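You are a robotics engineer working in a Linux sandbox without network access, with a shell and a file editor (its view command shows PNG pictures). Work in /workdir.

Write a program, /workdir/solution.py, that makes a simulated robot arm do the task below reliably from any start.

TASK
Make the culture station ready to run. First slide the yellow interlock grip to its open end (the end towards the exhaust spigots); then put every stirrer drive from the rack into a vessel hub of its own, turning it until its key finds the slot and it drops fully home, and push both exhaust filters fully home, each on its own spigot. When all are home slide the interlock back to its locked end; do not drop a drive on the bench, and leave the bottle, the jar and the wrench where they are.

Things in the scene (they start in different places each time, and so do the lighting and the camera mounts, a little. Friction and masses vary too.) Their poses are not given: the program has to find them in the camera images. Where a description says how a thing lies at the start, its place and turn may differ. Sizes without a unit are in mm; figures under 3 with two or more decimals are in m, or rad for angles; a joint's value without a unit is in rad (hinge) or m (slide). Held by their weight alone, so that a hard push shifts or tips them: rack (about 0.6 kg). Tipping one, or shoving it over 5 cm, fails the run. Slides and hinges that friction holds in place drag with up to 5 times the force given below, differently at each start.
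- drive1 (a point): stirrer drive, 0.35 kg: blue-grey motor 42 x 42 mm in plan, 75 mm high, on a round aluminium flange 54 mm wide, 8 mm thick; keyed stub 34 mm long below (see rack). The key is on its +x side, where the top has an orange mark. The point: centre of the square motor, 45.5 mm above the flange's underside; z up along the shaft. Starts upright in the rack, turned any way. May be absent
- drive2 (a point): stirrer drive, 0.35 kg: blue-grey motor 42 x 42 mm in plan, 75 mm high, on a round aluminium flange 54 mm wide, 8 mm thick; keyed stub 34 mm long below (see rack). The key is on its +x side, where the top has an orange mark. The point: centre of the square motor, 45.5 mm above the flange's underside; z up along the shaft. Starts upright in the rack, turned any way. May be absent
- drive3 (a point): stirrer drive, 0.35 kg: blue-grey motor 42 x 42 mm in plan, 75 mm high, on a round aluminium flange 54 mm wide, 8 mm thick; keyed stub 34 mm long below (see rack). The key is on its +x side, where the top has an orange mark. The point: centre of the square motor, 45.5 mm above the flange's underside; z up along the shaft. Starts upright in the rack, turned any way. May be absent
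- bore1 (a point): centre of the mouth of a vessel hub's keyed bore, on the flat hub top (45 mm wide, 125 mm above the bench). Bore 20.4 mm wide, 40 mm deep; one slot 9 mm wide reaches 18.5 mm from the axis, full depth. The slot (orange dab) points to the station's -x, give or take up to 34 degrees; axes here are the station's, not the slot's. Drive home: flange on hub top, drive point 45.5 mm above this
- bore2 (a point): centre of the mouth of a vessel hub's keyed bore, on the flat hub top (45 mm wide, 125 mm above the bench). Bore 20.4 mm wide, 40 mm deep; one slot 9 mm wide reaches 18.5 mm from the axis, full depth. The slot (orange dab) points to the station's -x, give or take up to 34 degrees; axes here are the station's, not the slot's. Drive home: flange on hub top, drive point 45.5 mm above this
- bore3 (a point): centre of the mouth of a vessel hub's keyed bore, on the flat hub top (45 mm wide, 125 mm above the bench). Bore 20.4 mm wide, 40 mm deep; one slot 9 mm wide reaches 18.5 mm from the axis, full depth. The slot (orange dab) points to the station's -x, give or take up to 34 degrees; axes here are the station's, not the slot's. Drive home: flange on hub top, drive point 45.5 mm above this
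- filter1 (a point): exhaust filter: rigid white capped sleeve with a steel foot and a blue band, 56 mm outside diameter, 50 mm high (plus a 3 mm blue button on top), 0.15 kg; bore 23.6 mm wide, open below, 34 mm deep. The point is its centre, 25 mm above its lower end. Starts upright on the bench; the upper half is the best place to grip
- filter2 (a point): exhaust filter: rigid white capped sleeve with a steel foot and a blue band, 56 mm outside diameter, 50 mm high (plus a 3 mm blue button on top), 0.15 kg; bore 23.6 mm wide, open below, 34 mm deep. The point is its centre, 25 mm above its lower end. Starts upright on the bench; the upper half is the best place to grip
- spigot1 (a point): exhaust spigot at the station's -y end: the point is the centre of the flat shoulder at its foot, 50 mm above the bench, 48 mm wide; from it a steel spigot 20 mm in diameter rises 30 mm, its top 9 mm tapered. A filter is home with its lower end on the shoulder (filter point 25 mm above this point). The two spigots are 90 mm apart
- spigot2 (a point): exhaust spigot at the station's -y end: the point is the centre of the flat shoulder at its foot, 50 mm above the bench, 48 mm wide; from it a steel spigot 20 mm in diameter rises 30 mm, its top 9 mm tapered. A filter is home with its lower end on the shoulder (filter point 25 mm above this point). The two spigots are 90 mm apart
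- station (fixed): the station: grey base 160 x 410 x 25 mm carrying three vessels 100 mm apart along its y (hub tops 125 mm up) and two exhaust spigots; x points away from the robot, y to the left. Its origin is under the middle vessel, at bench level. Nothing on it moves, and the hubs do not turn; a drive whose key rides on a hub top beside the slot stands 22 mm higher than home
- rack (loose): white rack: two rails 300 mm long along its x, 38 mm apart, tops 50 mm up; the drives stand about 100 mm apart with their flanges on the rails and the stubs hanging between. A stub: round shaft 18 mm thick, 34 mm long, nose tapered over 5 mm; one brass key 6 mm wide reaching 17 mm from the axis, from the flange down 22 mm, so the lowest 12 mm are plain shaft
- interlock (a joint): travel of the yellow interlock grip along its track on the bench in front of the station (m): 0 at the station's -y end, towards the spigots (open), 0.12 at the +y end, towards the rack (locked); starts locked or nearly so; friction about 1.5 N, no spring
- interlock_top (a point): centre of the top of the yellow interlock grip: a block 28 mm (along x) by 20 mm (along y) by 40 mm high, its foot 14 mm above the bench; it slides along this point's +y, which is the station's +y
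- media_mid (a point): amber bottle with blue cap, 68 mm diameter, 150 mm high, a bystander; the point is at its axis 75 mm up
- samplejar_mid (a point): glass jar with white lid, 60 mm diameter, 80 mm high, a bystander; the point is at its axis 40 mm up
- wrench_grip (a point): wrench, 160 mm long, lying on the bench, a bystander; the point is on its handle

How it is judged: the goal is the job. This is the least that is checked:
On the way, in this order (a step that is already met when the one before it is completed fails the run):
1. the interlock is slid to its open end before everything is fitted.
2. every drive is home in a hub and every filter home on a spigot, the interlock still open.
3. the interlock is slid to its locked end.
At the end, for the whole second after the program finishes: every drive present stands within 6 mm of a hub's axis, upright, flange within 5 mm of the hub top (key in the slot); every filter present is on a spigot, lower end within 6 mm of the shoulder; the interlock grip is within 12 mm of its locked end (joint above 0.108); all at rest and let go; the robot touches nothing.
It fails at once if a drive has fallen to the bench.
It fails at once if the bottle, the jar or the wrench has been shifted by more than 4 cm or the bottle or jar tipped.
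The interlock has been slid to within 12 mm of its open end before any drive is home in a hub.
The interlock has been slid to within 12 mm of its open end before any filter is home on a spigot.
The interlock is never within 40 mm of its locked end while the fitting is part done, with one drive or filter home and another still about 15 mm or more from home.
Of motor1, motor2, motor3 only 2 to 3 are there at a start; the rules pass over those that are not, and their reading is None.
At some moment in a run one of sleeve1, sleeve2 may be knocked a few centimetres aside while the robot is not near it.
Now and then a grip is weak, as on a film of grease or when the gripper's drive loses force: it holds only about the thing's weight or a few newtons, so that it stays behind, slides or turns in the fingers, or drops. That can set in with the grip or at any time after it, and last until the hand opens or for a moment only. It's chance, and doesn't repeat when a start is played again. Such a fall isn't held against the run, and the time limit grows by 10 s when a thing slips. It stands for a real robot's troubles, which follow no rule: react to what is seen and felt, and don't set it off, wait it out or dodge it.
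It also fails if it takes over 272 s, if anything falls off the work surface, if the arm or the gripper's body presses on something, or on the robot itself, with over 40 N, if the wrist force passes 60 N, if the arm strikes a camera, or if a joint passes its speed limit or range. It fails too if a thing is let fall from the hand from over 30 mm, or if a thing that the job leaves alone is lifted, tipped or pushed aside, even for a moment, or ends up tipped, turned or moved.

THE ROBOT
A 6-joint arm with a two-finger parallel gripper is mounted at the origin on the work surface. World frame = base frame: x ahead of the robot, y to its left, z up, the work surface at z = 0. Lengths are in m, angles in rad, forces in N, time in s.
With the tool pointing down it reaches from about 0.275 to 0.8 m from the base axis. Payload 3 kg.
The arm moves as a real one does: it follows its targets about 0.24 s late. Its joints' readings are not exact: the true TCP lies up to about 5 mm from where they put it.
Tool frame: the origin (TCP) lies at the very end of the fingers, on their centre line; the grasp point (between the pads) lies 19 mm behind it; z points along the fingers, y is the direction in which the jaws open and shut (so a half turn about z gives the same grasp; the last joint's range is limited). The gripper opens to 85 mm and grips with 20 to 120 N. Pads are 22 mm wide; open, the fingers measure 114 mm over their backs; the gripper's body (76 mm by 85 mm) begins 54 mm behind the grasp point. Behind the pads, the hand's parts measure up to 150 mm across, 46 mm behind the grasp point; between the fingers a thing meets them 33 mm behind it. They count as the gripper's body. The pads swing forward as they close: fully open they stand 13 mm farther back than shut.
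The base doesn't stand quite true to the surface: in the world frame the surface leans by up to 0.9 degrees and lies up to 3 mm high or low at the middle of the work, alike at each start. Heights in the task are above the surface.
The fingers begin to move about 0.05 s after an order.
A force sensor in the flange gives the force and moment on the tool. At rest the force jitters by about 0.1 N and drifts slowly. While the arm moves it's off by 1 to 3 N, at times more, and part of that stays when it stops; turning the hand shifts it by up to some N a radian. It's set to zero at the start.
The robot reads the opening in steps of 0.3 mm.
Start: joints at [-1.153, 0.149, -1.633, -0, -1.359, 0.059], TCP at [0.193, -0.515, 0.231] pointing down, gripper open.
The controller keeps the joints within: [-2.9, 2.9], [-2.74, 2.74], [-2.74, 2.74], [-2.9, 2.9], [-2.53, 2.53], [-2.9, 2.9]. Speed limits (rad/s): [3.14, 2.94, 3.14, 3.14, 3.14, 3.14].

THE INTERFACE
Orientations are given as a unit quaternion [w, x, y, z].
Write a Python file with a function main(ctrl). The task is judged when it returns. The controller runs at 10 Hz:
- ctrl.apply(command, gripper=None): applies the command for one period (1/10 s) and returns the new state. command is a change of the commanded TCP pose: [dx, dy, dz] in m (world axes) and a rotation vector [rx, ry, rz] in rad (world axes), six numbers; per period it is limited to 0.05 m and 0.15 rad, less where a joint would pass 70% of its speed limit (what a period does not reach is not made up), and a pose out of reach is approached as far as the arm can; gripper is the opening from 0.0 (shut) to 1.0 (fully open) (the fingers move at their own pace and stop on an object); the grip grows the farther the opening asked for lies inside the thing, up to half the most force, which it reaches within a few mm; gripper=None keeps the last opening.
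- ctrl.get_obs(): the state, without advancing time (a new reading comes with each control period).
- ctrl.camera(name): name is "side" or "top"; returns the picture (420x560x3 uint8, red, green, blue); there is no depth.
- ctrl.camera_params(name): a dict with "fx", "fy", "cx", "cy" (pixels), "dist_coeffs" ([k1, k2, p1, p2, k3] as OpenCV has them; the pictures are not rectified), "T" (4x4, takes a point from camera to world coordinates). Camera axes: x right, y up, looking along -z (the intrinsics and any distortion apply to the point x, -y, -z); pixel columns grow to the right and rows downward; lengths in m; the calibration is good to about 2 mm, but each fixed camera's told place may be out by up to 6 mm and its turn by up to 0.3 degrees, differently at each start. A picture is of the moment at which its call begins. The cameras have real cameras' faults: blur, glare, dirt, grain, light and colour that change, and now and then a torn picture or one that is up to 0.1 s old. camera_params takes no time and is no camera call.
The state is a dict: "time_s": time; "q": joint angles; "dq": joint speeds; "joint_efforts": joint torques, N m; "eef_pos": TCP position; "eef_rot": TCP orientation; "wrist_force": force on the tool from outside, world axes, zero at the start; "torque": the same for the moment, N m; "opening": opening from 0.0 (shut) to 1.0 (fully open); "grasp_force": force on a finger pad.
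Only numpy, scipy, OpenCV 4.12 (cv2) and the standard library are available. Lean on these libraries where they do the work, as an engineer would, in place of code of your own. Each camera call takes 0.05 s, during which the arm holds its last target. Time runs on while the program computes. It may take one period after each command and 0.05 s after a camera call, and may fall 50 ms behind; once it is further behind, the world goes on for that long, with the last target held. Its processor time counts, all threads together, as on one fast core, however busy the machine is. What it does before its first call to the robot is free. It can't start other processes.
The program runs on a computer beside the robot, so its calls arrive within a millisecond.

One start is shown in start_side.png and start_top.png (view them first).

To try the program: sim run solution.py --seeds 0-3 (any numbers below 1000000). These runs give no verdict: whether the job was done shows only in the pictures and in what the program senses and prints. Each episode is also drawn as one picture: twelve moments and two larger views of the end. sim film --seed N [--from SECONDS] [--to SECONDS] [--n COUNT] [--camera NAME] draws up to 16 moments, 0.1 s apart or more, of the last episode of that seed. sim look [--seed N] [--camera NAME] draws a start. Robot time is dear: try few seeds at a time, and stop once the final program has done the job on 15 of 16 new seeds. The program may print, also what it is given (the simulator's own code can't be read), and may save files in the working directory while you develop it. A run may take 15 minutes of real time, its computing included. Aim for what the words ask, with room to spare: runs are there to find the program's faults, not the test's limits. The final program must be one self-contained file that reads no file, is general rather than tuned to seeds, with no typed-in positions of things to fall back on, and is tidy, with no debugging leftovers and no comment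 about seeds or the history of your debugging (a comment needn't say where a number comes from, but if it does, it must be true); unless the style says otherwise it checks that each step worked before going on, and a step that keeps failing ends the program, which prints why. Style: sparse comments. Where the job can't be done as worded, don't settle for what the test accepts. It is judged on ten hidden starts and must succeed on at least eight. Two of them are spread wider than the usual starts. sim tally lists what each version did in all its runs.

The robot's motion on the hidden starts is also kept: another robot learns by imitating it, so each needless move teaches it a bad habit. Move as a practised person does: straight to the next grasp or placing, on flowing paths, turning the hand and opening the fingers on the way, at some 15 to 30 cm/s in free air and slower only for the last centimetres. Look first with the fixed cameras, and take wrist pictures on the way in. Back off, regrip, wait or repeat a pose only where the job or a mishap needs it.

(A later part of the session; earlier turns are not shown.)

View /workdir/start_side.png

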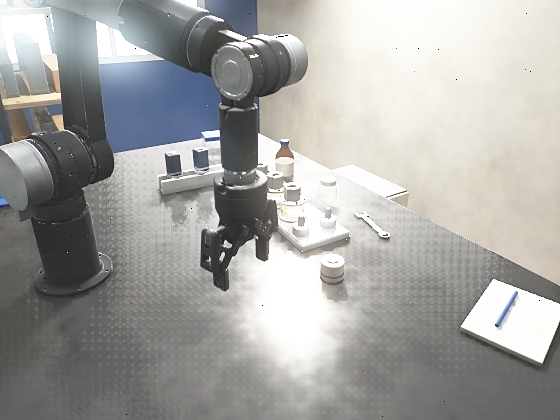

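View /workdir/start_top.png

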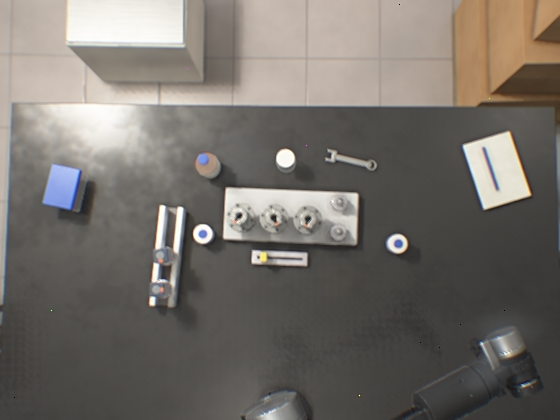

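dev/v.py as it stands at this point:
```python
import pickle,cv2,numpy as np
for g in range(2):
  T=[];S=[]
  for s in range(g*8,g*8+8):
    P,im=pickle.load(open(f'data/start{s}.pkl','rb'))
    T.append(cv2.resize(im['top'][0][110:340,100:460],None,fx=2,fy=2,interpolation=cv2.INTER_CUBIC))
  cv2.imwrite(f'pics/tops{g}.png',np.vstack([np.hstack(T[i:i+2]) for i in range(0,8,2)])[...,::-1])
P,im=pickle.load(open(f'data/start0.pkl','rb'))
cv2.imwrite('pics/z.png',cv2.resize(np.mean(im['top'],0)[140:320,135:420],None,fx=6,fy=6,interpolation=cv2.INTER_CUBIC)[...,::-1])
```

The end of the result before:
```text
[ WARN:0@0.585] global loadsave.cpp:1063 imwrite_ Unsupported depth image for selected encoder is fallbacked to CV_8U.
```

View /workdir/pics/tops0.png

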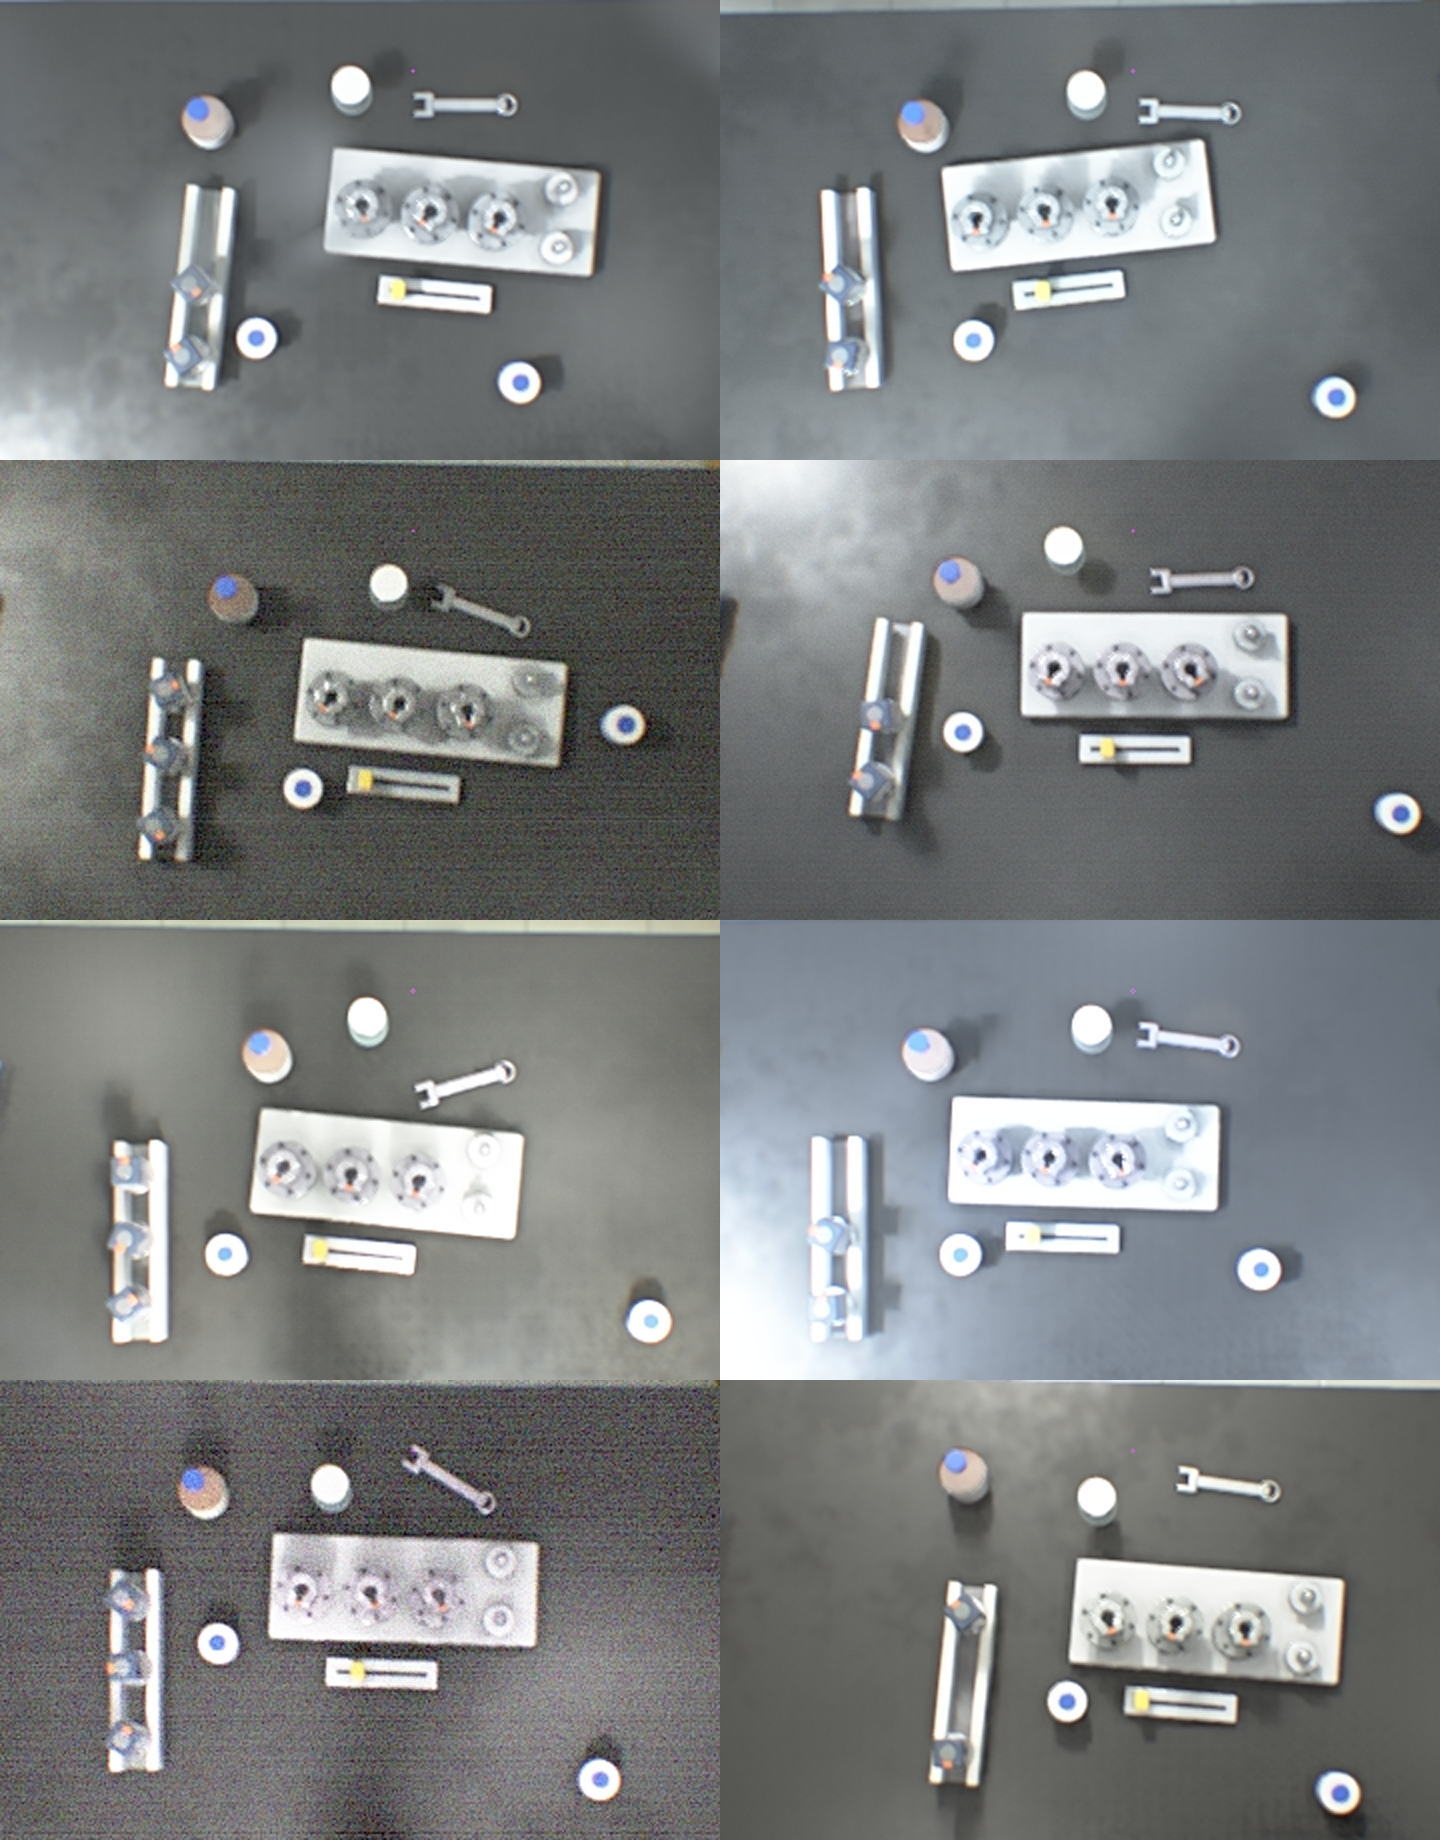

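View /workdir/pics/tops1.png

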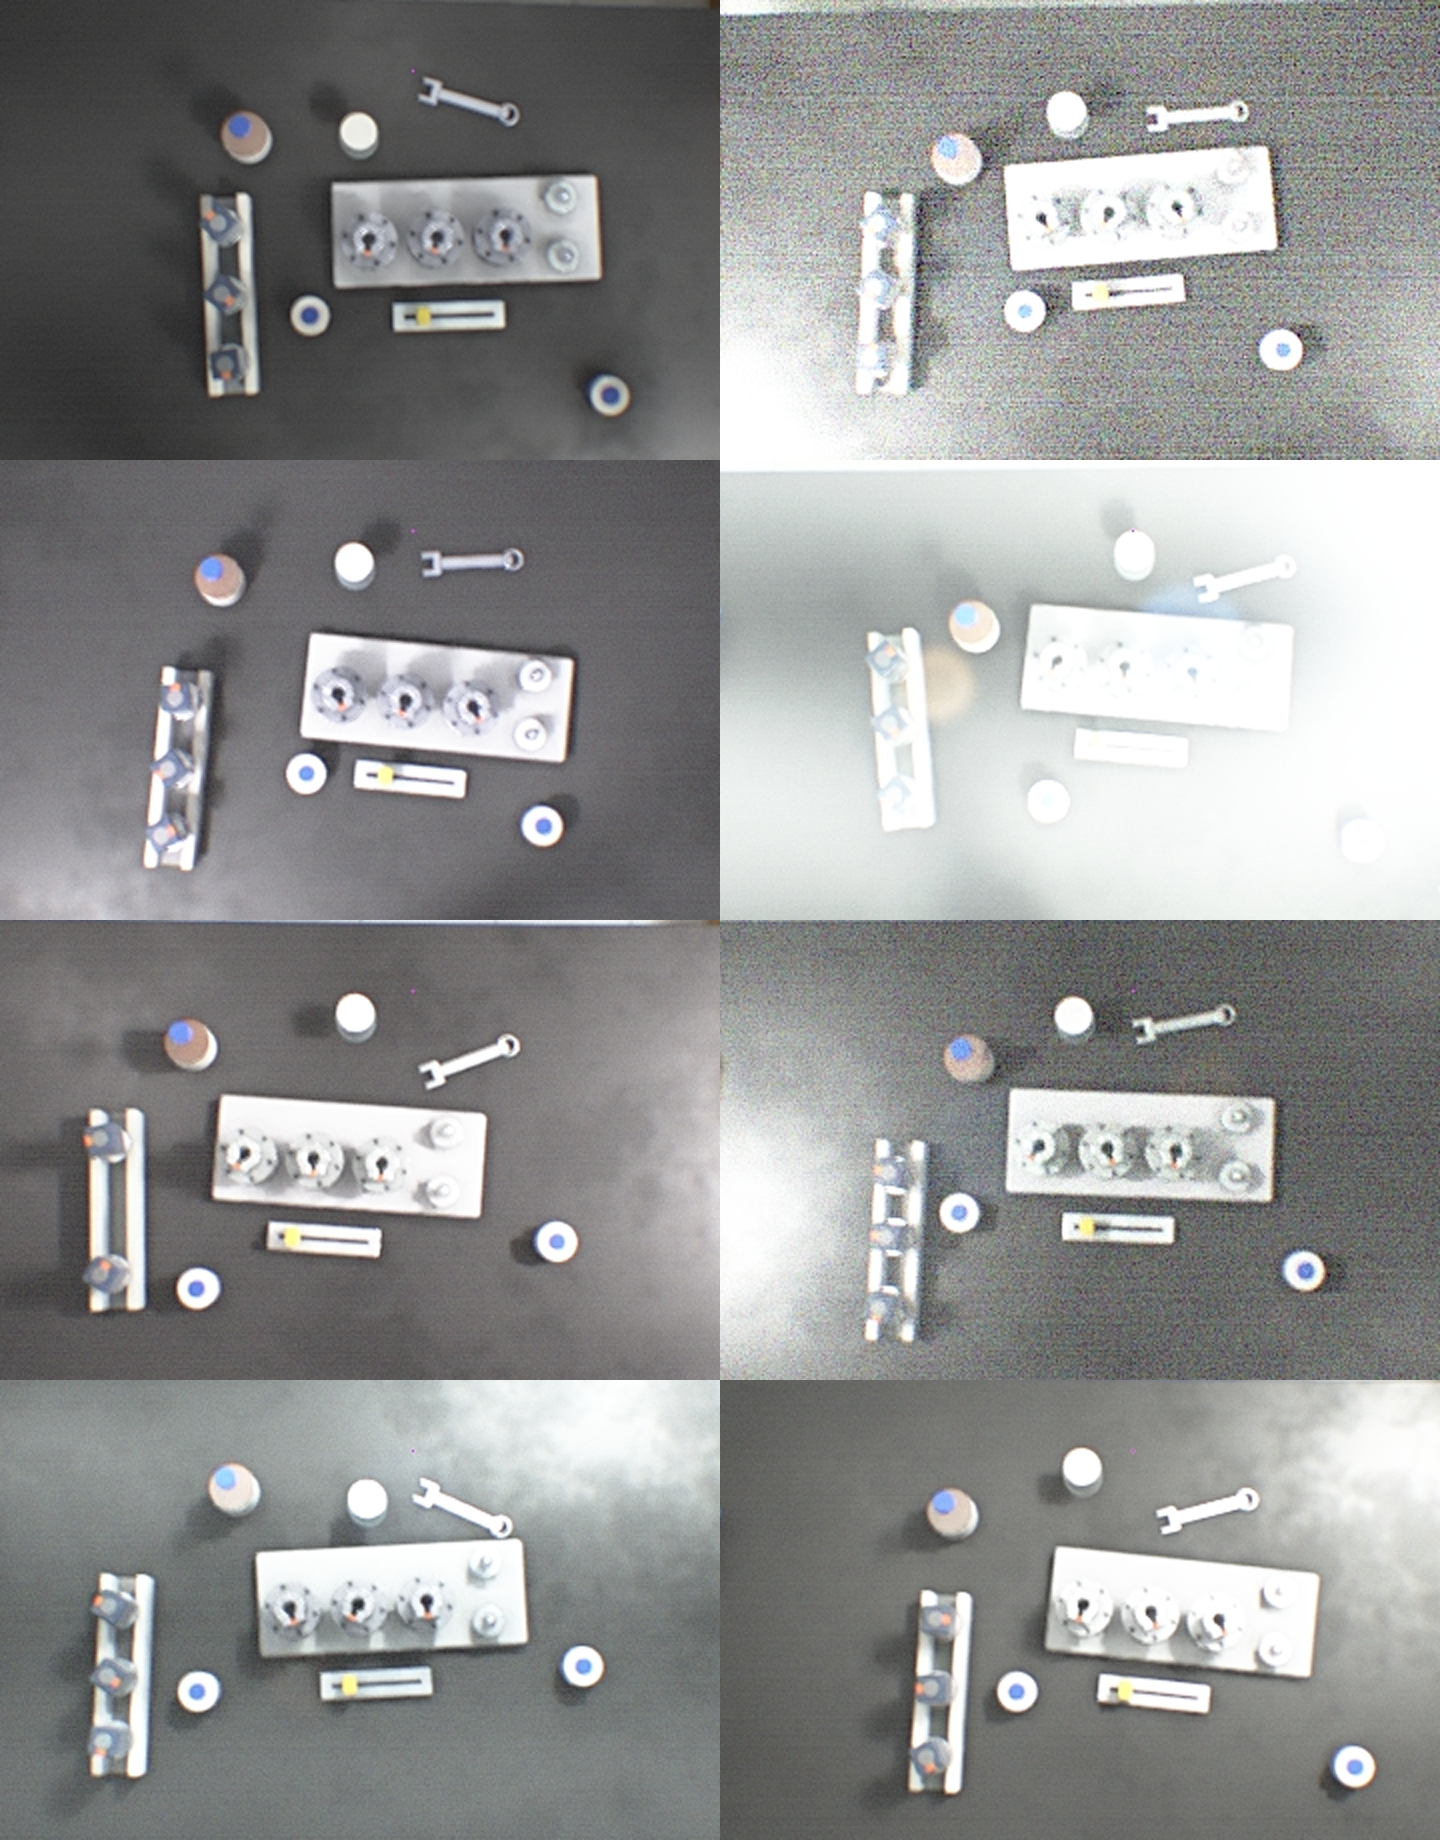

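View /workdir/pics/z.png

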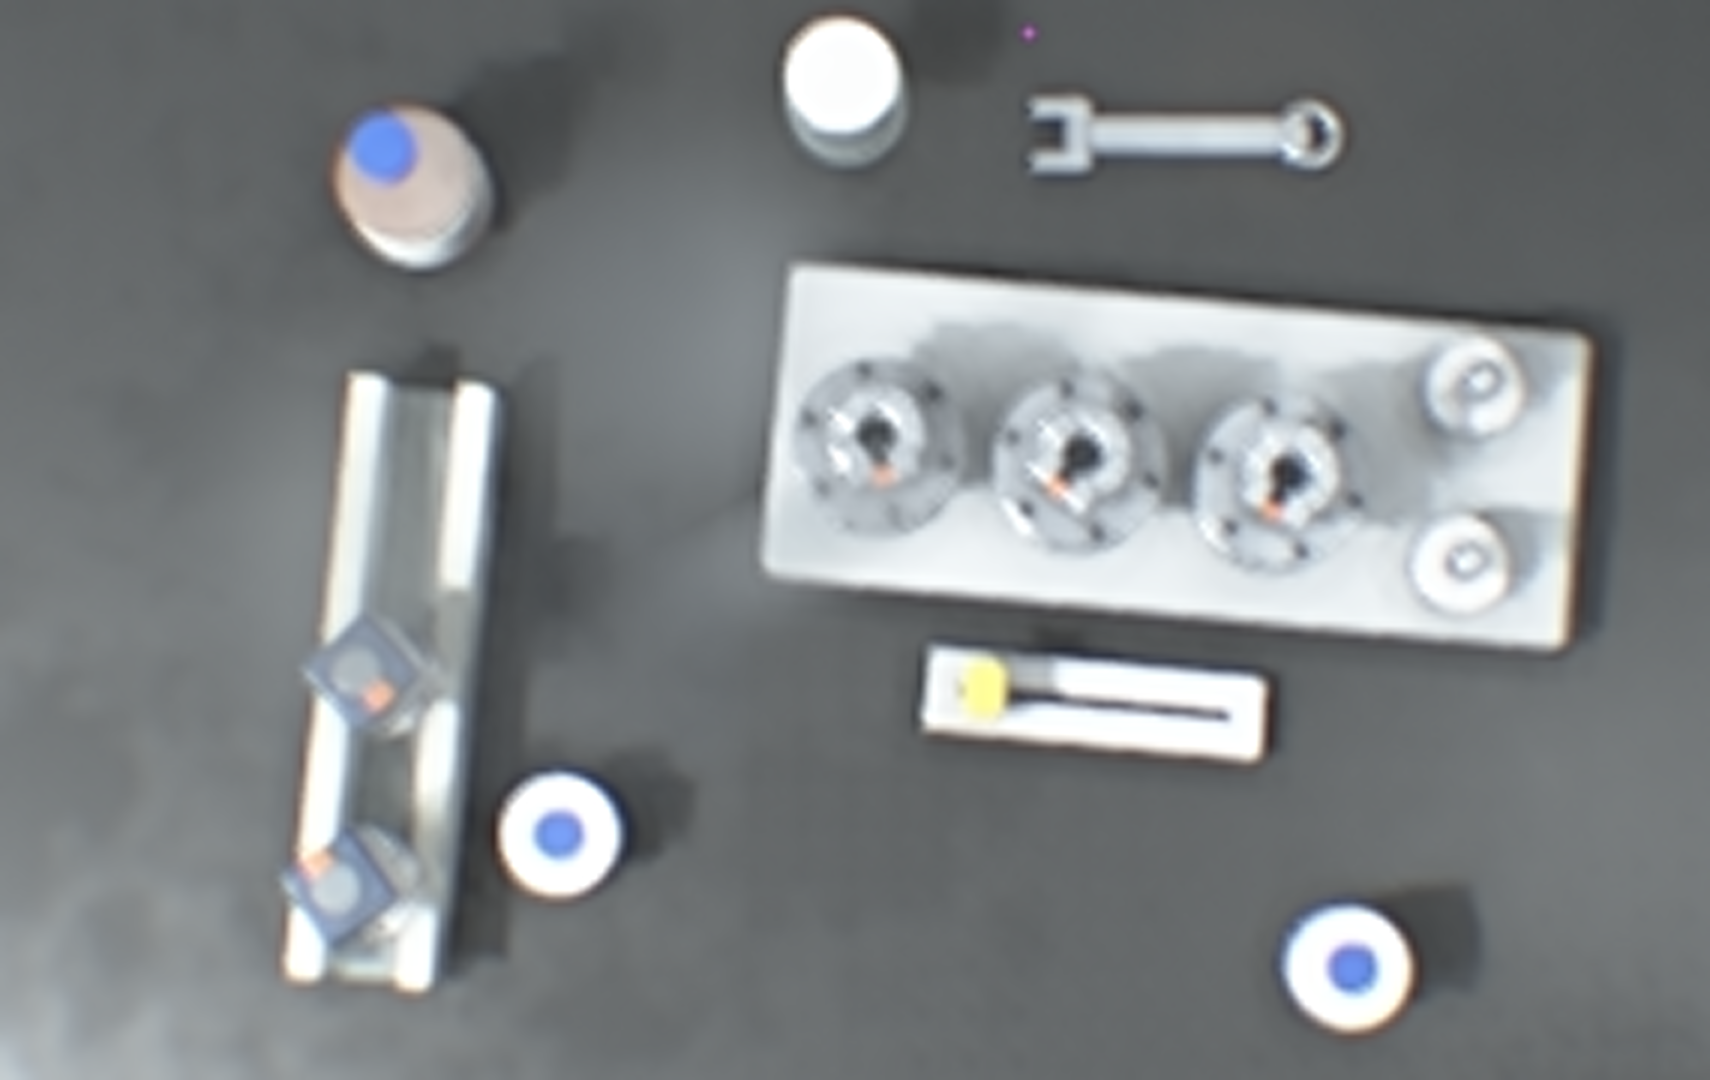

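```bash
cd /workdir; cat > dev/v.py <<'E'
import pickle,cv2,numpy as np
T=[]
for s in (0,2,5,9,11,12):
    P,im=pickle.load(open(f'data/start{s}.pkl','rb'))
    T.append(cv2.resize(np.mean(im['side'],0)[110:320,130:430],None,fx=3,fy=3,interpolation=cv2.INTER_CUBIC))
    print(s,[np.round(i.mean((0,1)),1) for i in im['top']])
cv2.imwrite(f'pics/a.png',np.vstack([np.hstack(T[i:i+2]) for i in range(0,6,2)])[...,::-1].clip(0,255).astype('u1'))
T=[]
for s in (5,9,11,6):
    P,im=pickle.load(open(f'data/start{s}.pkl','rb'))
    a=np.mean(im['top'],0)[150:340,130:450]
    if s==11: a=255*(1-np.log(257-a)/np.log(120))
    T.append(cv2.resize(a,None,fx=3,fy=3,interpolation=cv2.INTER_CUBIC))
cv2.imwrite(f'pics/b.png',np.vstack([np.hstack(T[i:i+2]) for i in range(0,4,2)])[...,::-1].clip(0,255).astype('u1'))
E
python3 dev/v.py
```

View /workdir/pics/a.png

View /workdir/pics/b.png

```text
0 [array([135.1, 136.8, 137. ]), array([135.1, 136.8, 137. ]), array([134.5, 136.3, 136.4]), array([135.1, 136.8, 137. ]), array([135.1, 136.8, 137. ]), array([135.1, 136.8, 137. ])]
2 [array([110.3, 109.9, 101.7]), array([140.4, 139.8, 129.8]), array([132.2, 131.7, 122. ]), array([136.6, 136.1, 126.2]), array([136. , 135.4, 125.6]), array([146.7, 146. , 135.9])]
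5 [array([165.8, 173.4, 181.2]), array([165.8, 173.4, 181.2]), array([165.8, 173.4, 181.2]), array([165.8, 173.4, 181.2]), array([164.4, 172.1, 179.9]), array([151.3, 159. , 167. ])]
9 [array([189.1, 189.3, 185.1]), array([189.2, 189.4, 185.2]), array([209.1, 209.3, 205.4]), array([182.9, 183.1, 178.7]), array([176.8, 177. , 172.7]), array([188.8, 188.9, 184.6])]
11 [array([229.7, 233. , 230.9]), array([225.4, 229.1, 226.2]), array([235.5, 238.7, 236.3]), array([244. , 246.2, 245. ]), array([231.8, 235. , 233.2]), array([230.7, 234. , 232. ])]
12 [array([145.4, 140.9, 139.4]), array([145.6, 141.1, 139.6]), array([144.8, 140.3, 138.8]), array([145.5, 141. , 139.5]), array([145.2, 140.7, 139.2]), array([145.5, 141. , 139.5])]
```

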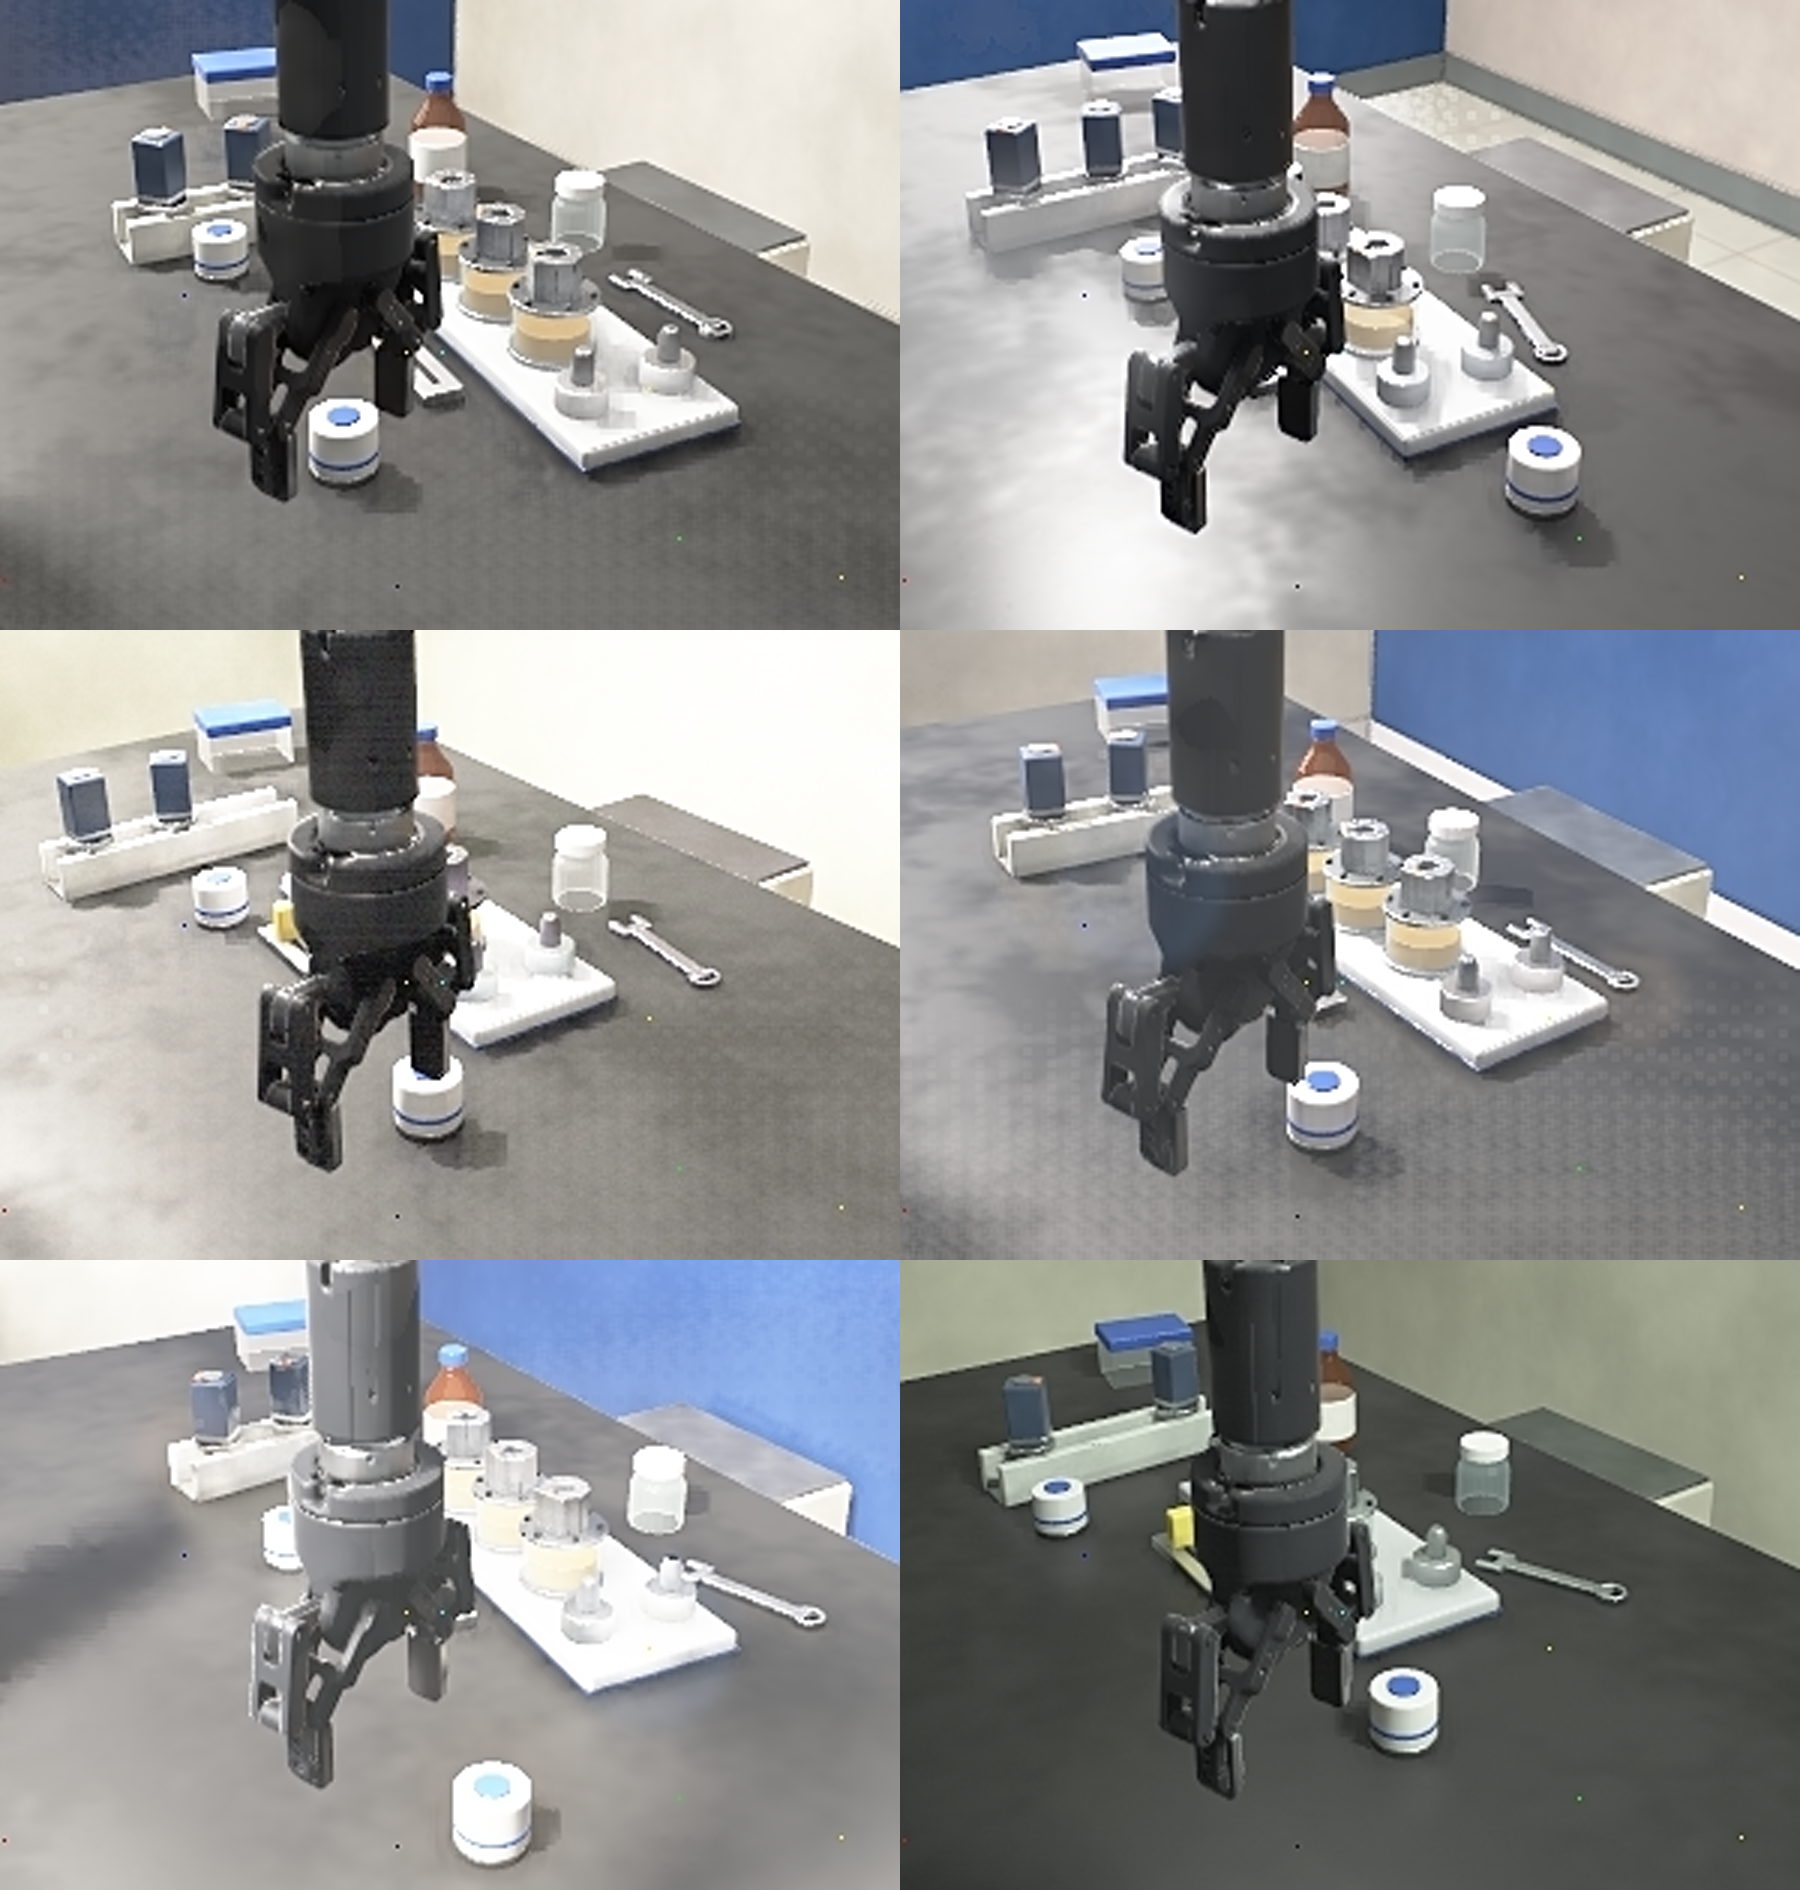

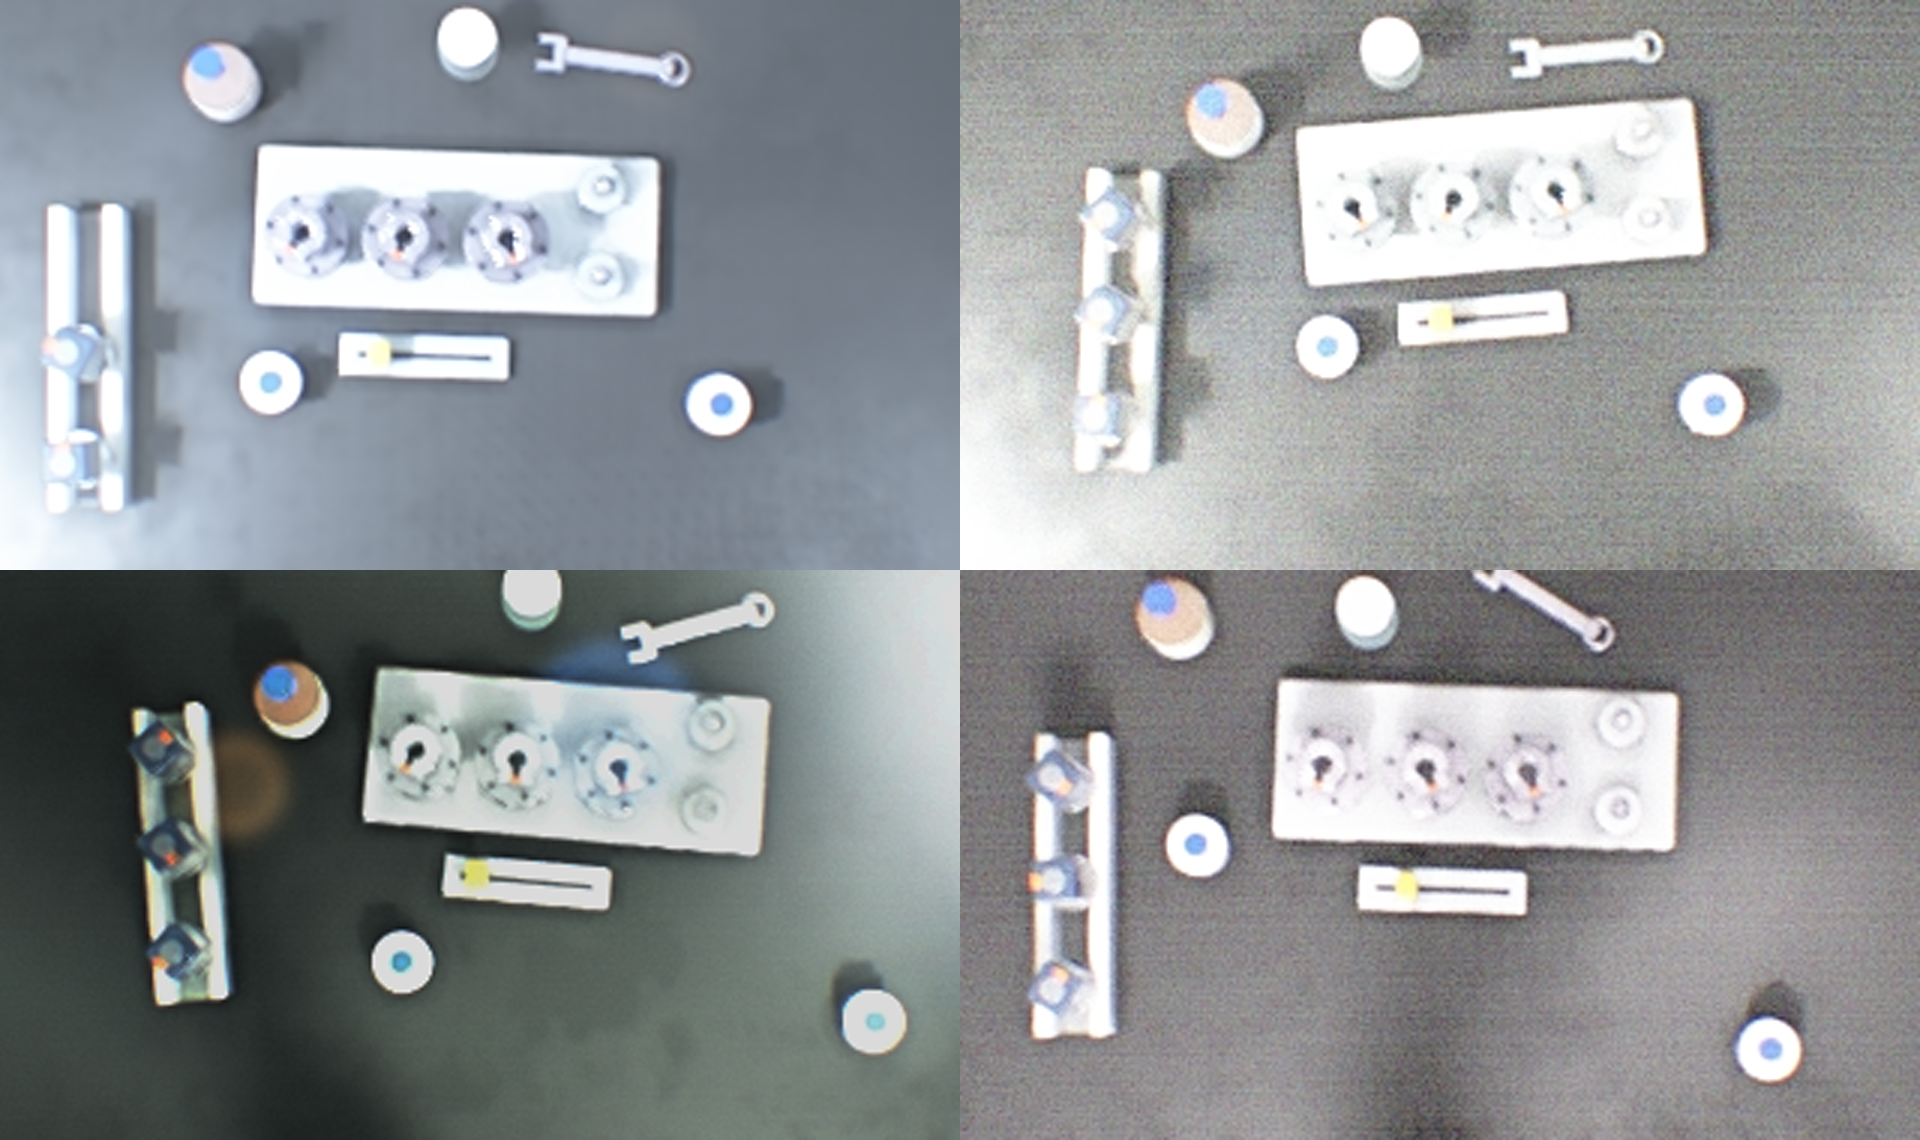

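```bash
cd /workdir; cat > dev/vis0.py <<'E'
import numpy as np, cv2, pickle, time
from scipy.optimize import minimize
from scipy.ndimage import map_coordinates
def rot(a): c,s=np.cos(a),np.sin(a); return np.array([[c,-s],[s,c]])
class View:
    def __init__(s,p,frames):
        s.p=p; s.T=np.array(p['T'])
        s.raw=np.mean(frames,0).astype('f4')
        s.rgb=-np.log((275-s.raw)/275)
    def project(s,P):
        c=(P-s.T[:3,3])@s.T[:3,:3]
        x,y=c[...,0]/-c[...,2],c[...,1]/c[...,2]
        r=x*x+y*y;k=s.p['dist_coeffs'];d=1+r*(k[0]+r*(k[1]+r*k[4]))
        return np.stack([s.p['fx']*x*d+s.p['cx'],s.p['fy']*y*d+s.p['cy']],-1)
    def ortho(s,img,c,yaw,z,hx,hy,res):
        g=np.stack(np.meshgrid(np.arange(-hx,hx+1e-9,res),np.arange(-hy,hy+1e-9,res),indexing='ij'),-1)@rot(yaw).T+c
        uv=s.project(np.dstack([g,np.full(g.shape[:2],z)])).astype('f4')
        return cv2.remap(img,uv,None,cv2.INTER_CUBIC,borderMode=cv2.BORDER_REPLICATE)
def rect(hx,hy,c=(0,0),step=.004):
    P=[];N=[]
    for sg in(-1,1):
        for y in np.arange(-hy+step,hy-step/2,step):P.append((sg*hx,y));N.append((-sg,0))
        for x in np.arange(-hx+step,hx-step/2,step):P.append((x,sg*hy));N.append((0,-sg))
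    return np.array(P)+c,np.array(N,float)
def find(v,P,N,z):
    res=.004;c=np.array([.55,0]);o=v.ortho(v.rgb.mean(2),c,0,z,.4,.7,res)
    o=cv2.GaussianBlur(o,(0,0),1)
    gx,gy=np.gradient(o);m=np.hypot(gx,gy);m+=4*np.median(m);gx/=m;gy/=m
    best=(-1,)
    for a in np.radians(np.arange(-30,31,2)):
        p=np.round(P@rot(a).T/res).astype(int);n=N@rot(a).T;h=abs(p).max(0)
        sc=0
        for g,k in((gx,0),(gy,1)):
            K=np.zeros(2*h+1,'f4');np.add.at(K,tuple((p+h).T),n[:,k]);sc=sc+cv2.filter2D(g,-1,K/len(p),borderType=cv2.BORDER_CONSTANT)
        i=np.unravel_index(sc.argmax(),sc.shape)
        if sc[i]>best[0]:best=(sc[i],*(c+np.array(i)*res-(.4,.7)),a)
    G=cv2.GaussianBlur(v.raw[...,1],(0,0),.7)
    def smp(q,d):
        p=(P+N*d)@rot(q[2]/200).T+q[:2]/1000
        return map_coordinates(G,v.project(np.c_[p,np.full(len(p),z)]).T[::-1],order=1)
    q=np.array(best[1:])*(1000,1000,200)
    w=1/(abs(smp(q,.007)-smp(q,-.007))+10)
    r=minimize(lambda q:-np.mean(w*(smp(q,.002)-smp(q,-.002))),q,method='Nelder-Mead',options=dict(initial_simplex=q+np.r_[np.zeros((1,3)),2*np.eye(3)],xatol=.05))
    return best[0],r.x/(1000,1000,200)
if __name__=='__main__':
    A={z:[] for z in(.125,.08,.05,.025,.012)};R=[]
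    for s in range(16):
        p,im=pickle.load(open(f'data/start{s}.pkl','rb'));v=View(p['top'],im['top'])
        t=time.time();sc,q=find(v,*rect(.08,.205),.025)
        a=rect(.15,.008,(0,.027));b=rect(.15,.008,(0,-.027))
        sr,r=find(v,np.r_[a[0],b[0]],np.r_[a[1],b[1]],.05)
        print(s,round(sc,2),q.round(4),round(sr,2),r.round(4),time.time()-t)
        for z in A:A[z].append(v.ortho(v.raw,q[:2],q[2],z,.18,.225,.0005))
        R.append(v.ortho(v.raw,r[:2],r[2],.05,.18,.225,.0005))
    A['r']=R
    M={z:np.mean(A[z],0) for z in A};pickle.dump(M,open('data/mean.pkl','wb'))
    T=[]
    for z in(.125,.05,.012,'r'):
        m=M[z].copy();m[(360%100)::100,::4]=(255,0,0);m[::4,50::100]=(255,0,0);T.append(m)
    cv2.imwrite('pics/a.png',np.vstack([np.hstack(T[:2]),np.hstack(T[2:])])[...,::-1].clip(0,255).astype('u1'))
E
python3 dev/vis0.py
```

View /workdir/pics/a.png

```text
0 0.94 [ 0.6178 -0.1403 -0.0985] 0.81 [ 0.555   0.2489 -0.0965] 0.8261411190032959
1 0.96 [0.6257 0.0347 0.0916] 0.89 [0.5022 0.3801 0.0531] 0.7310504913330078
2 0.93 [ 0.578  -0.0932 -0.0813] 0.76 [ 0.4482  0.3028 -0.027 ] 0.7495839595794678
3 0.95 [ 0.6098 -0.0742  0.0189] 0.86 [ 0.4827  0.3344 -0.0962] 0.754575252532959
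4 0.94 [ 0.5548 -0.0073 -0.0911] 0.8 [0.444  0.3685 0.0371] 0.7354722023010254
5 0.95 [ 0.5734  0.0116 -0.0469] 0.83 [0.4526 0.3843 0.0085] 0.771514892578125
6 0.92 [ 0.6236 -0.0565 -0.0178] 0.77 [0.4944 0.3479 0.0302] 0.755662202835083
7 0.95 [ 0.5755 -0.1549 -0.0519] 0.85 [ 0.4301  0.2113 -0.0558] 0.7224023342132568
8 0.94 [ 0.5874 -0.1555  0.0555] 0.78 [0.4843 0.2019 0.0804] 0.7692031860351562
9 0.89 [ 0.6317 -0.0719  0.0499] 0.71 [ 0.5381  0.3181 -0.0539] 0.793156623840332
10 0.96 [ 0.554  -0.1052 -0.0736] 0.71 [ 0.3867  0.2878 -0.0603] 0.7588903903961182
11 0.88 [ 0.6191 -0.083  -0.0938] 0.68 [0.5876 0.319  0.0907] 0.7602665424346924
12 0.94 [ 0.5802  0.0353 -0.0666] 0.79 [0.4512 0.385  0.0381] 0.7420001029968262
13 0.93 [ 0.5953 -0.0648 -0.0478] 0.72 [ 0.4066  0.3105 -0.0485] 0.7846925258636475
14 0.94 [ 0.5844 -0.0295  0.0751] 0.8 [ 0.4587  0.3757 -0.0031] 0.7326500415802002
15 0.94 [ 0.5743 -0.1151 -0.0889] 0.78 [ 0.4446  0.2519 -0.0334] 0.7974860668182373
```

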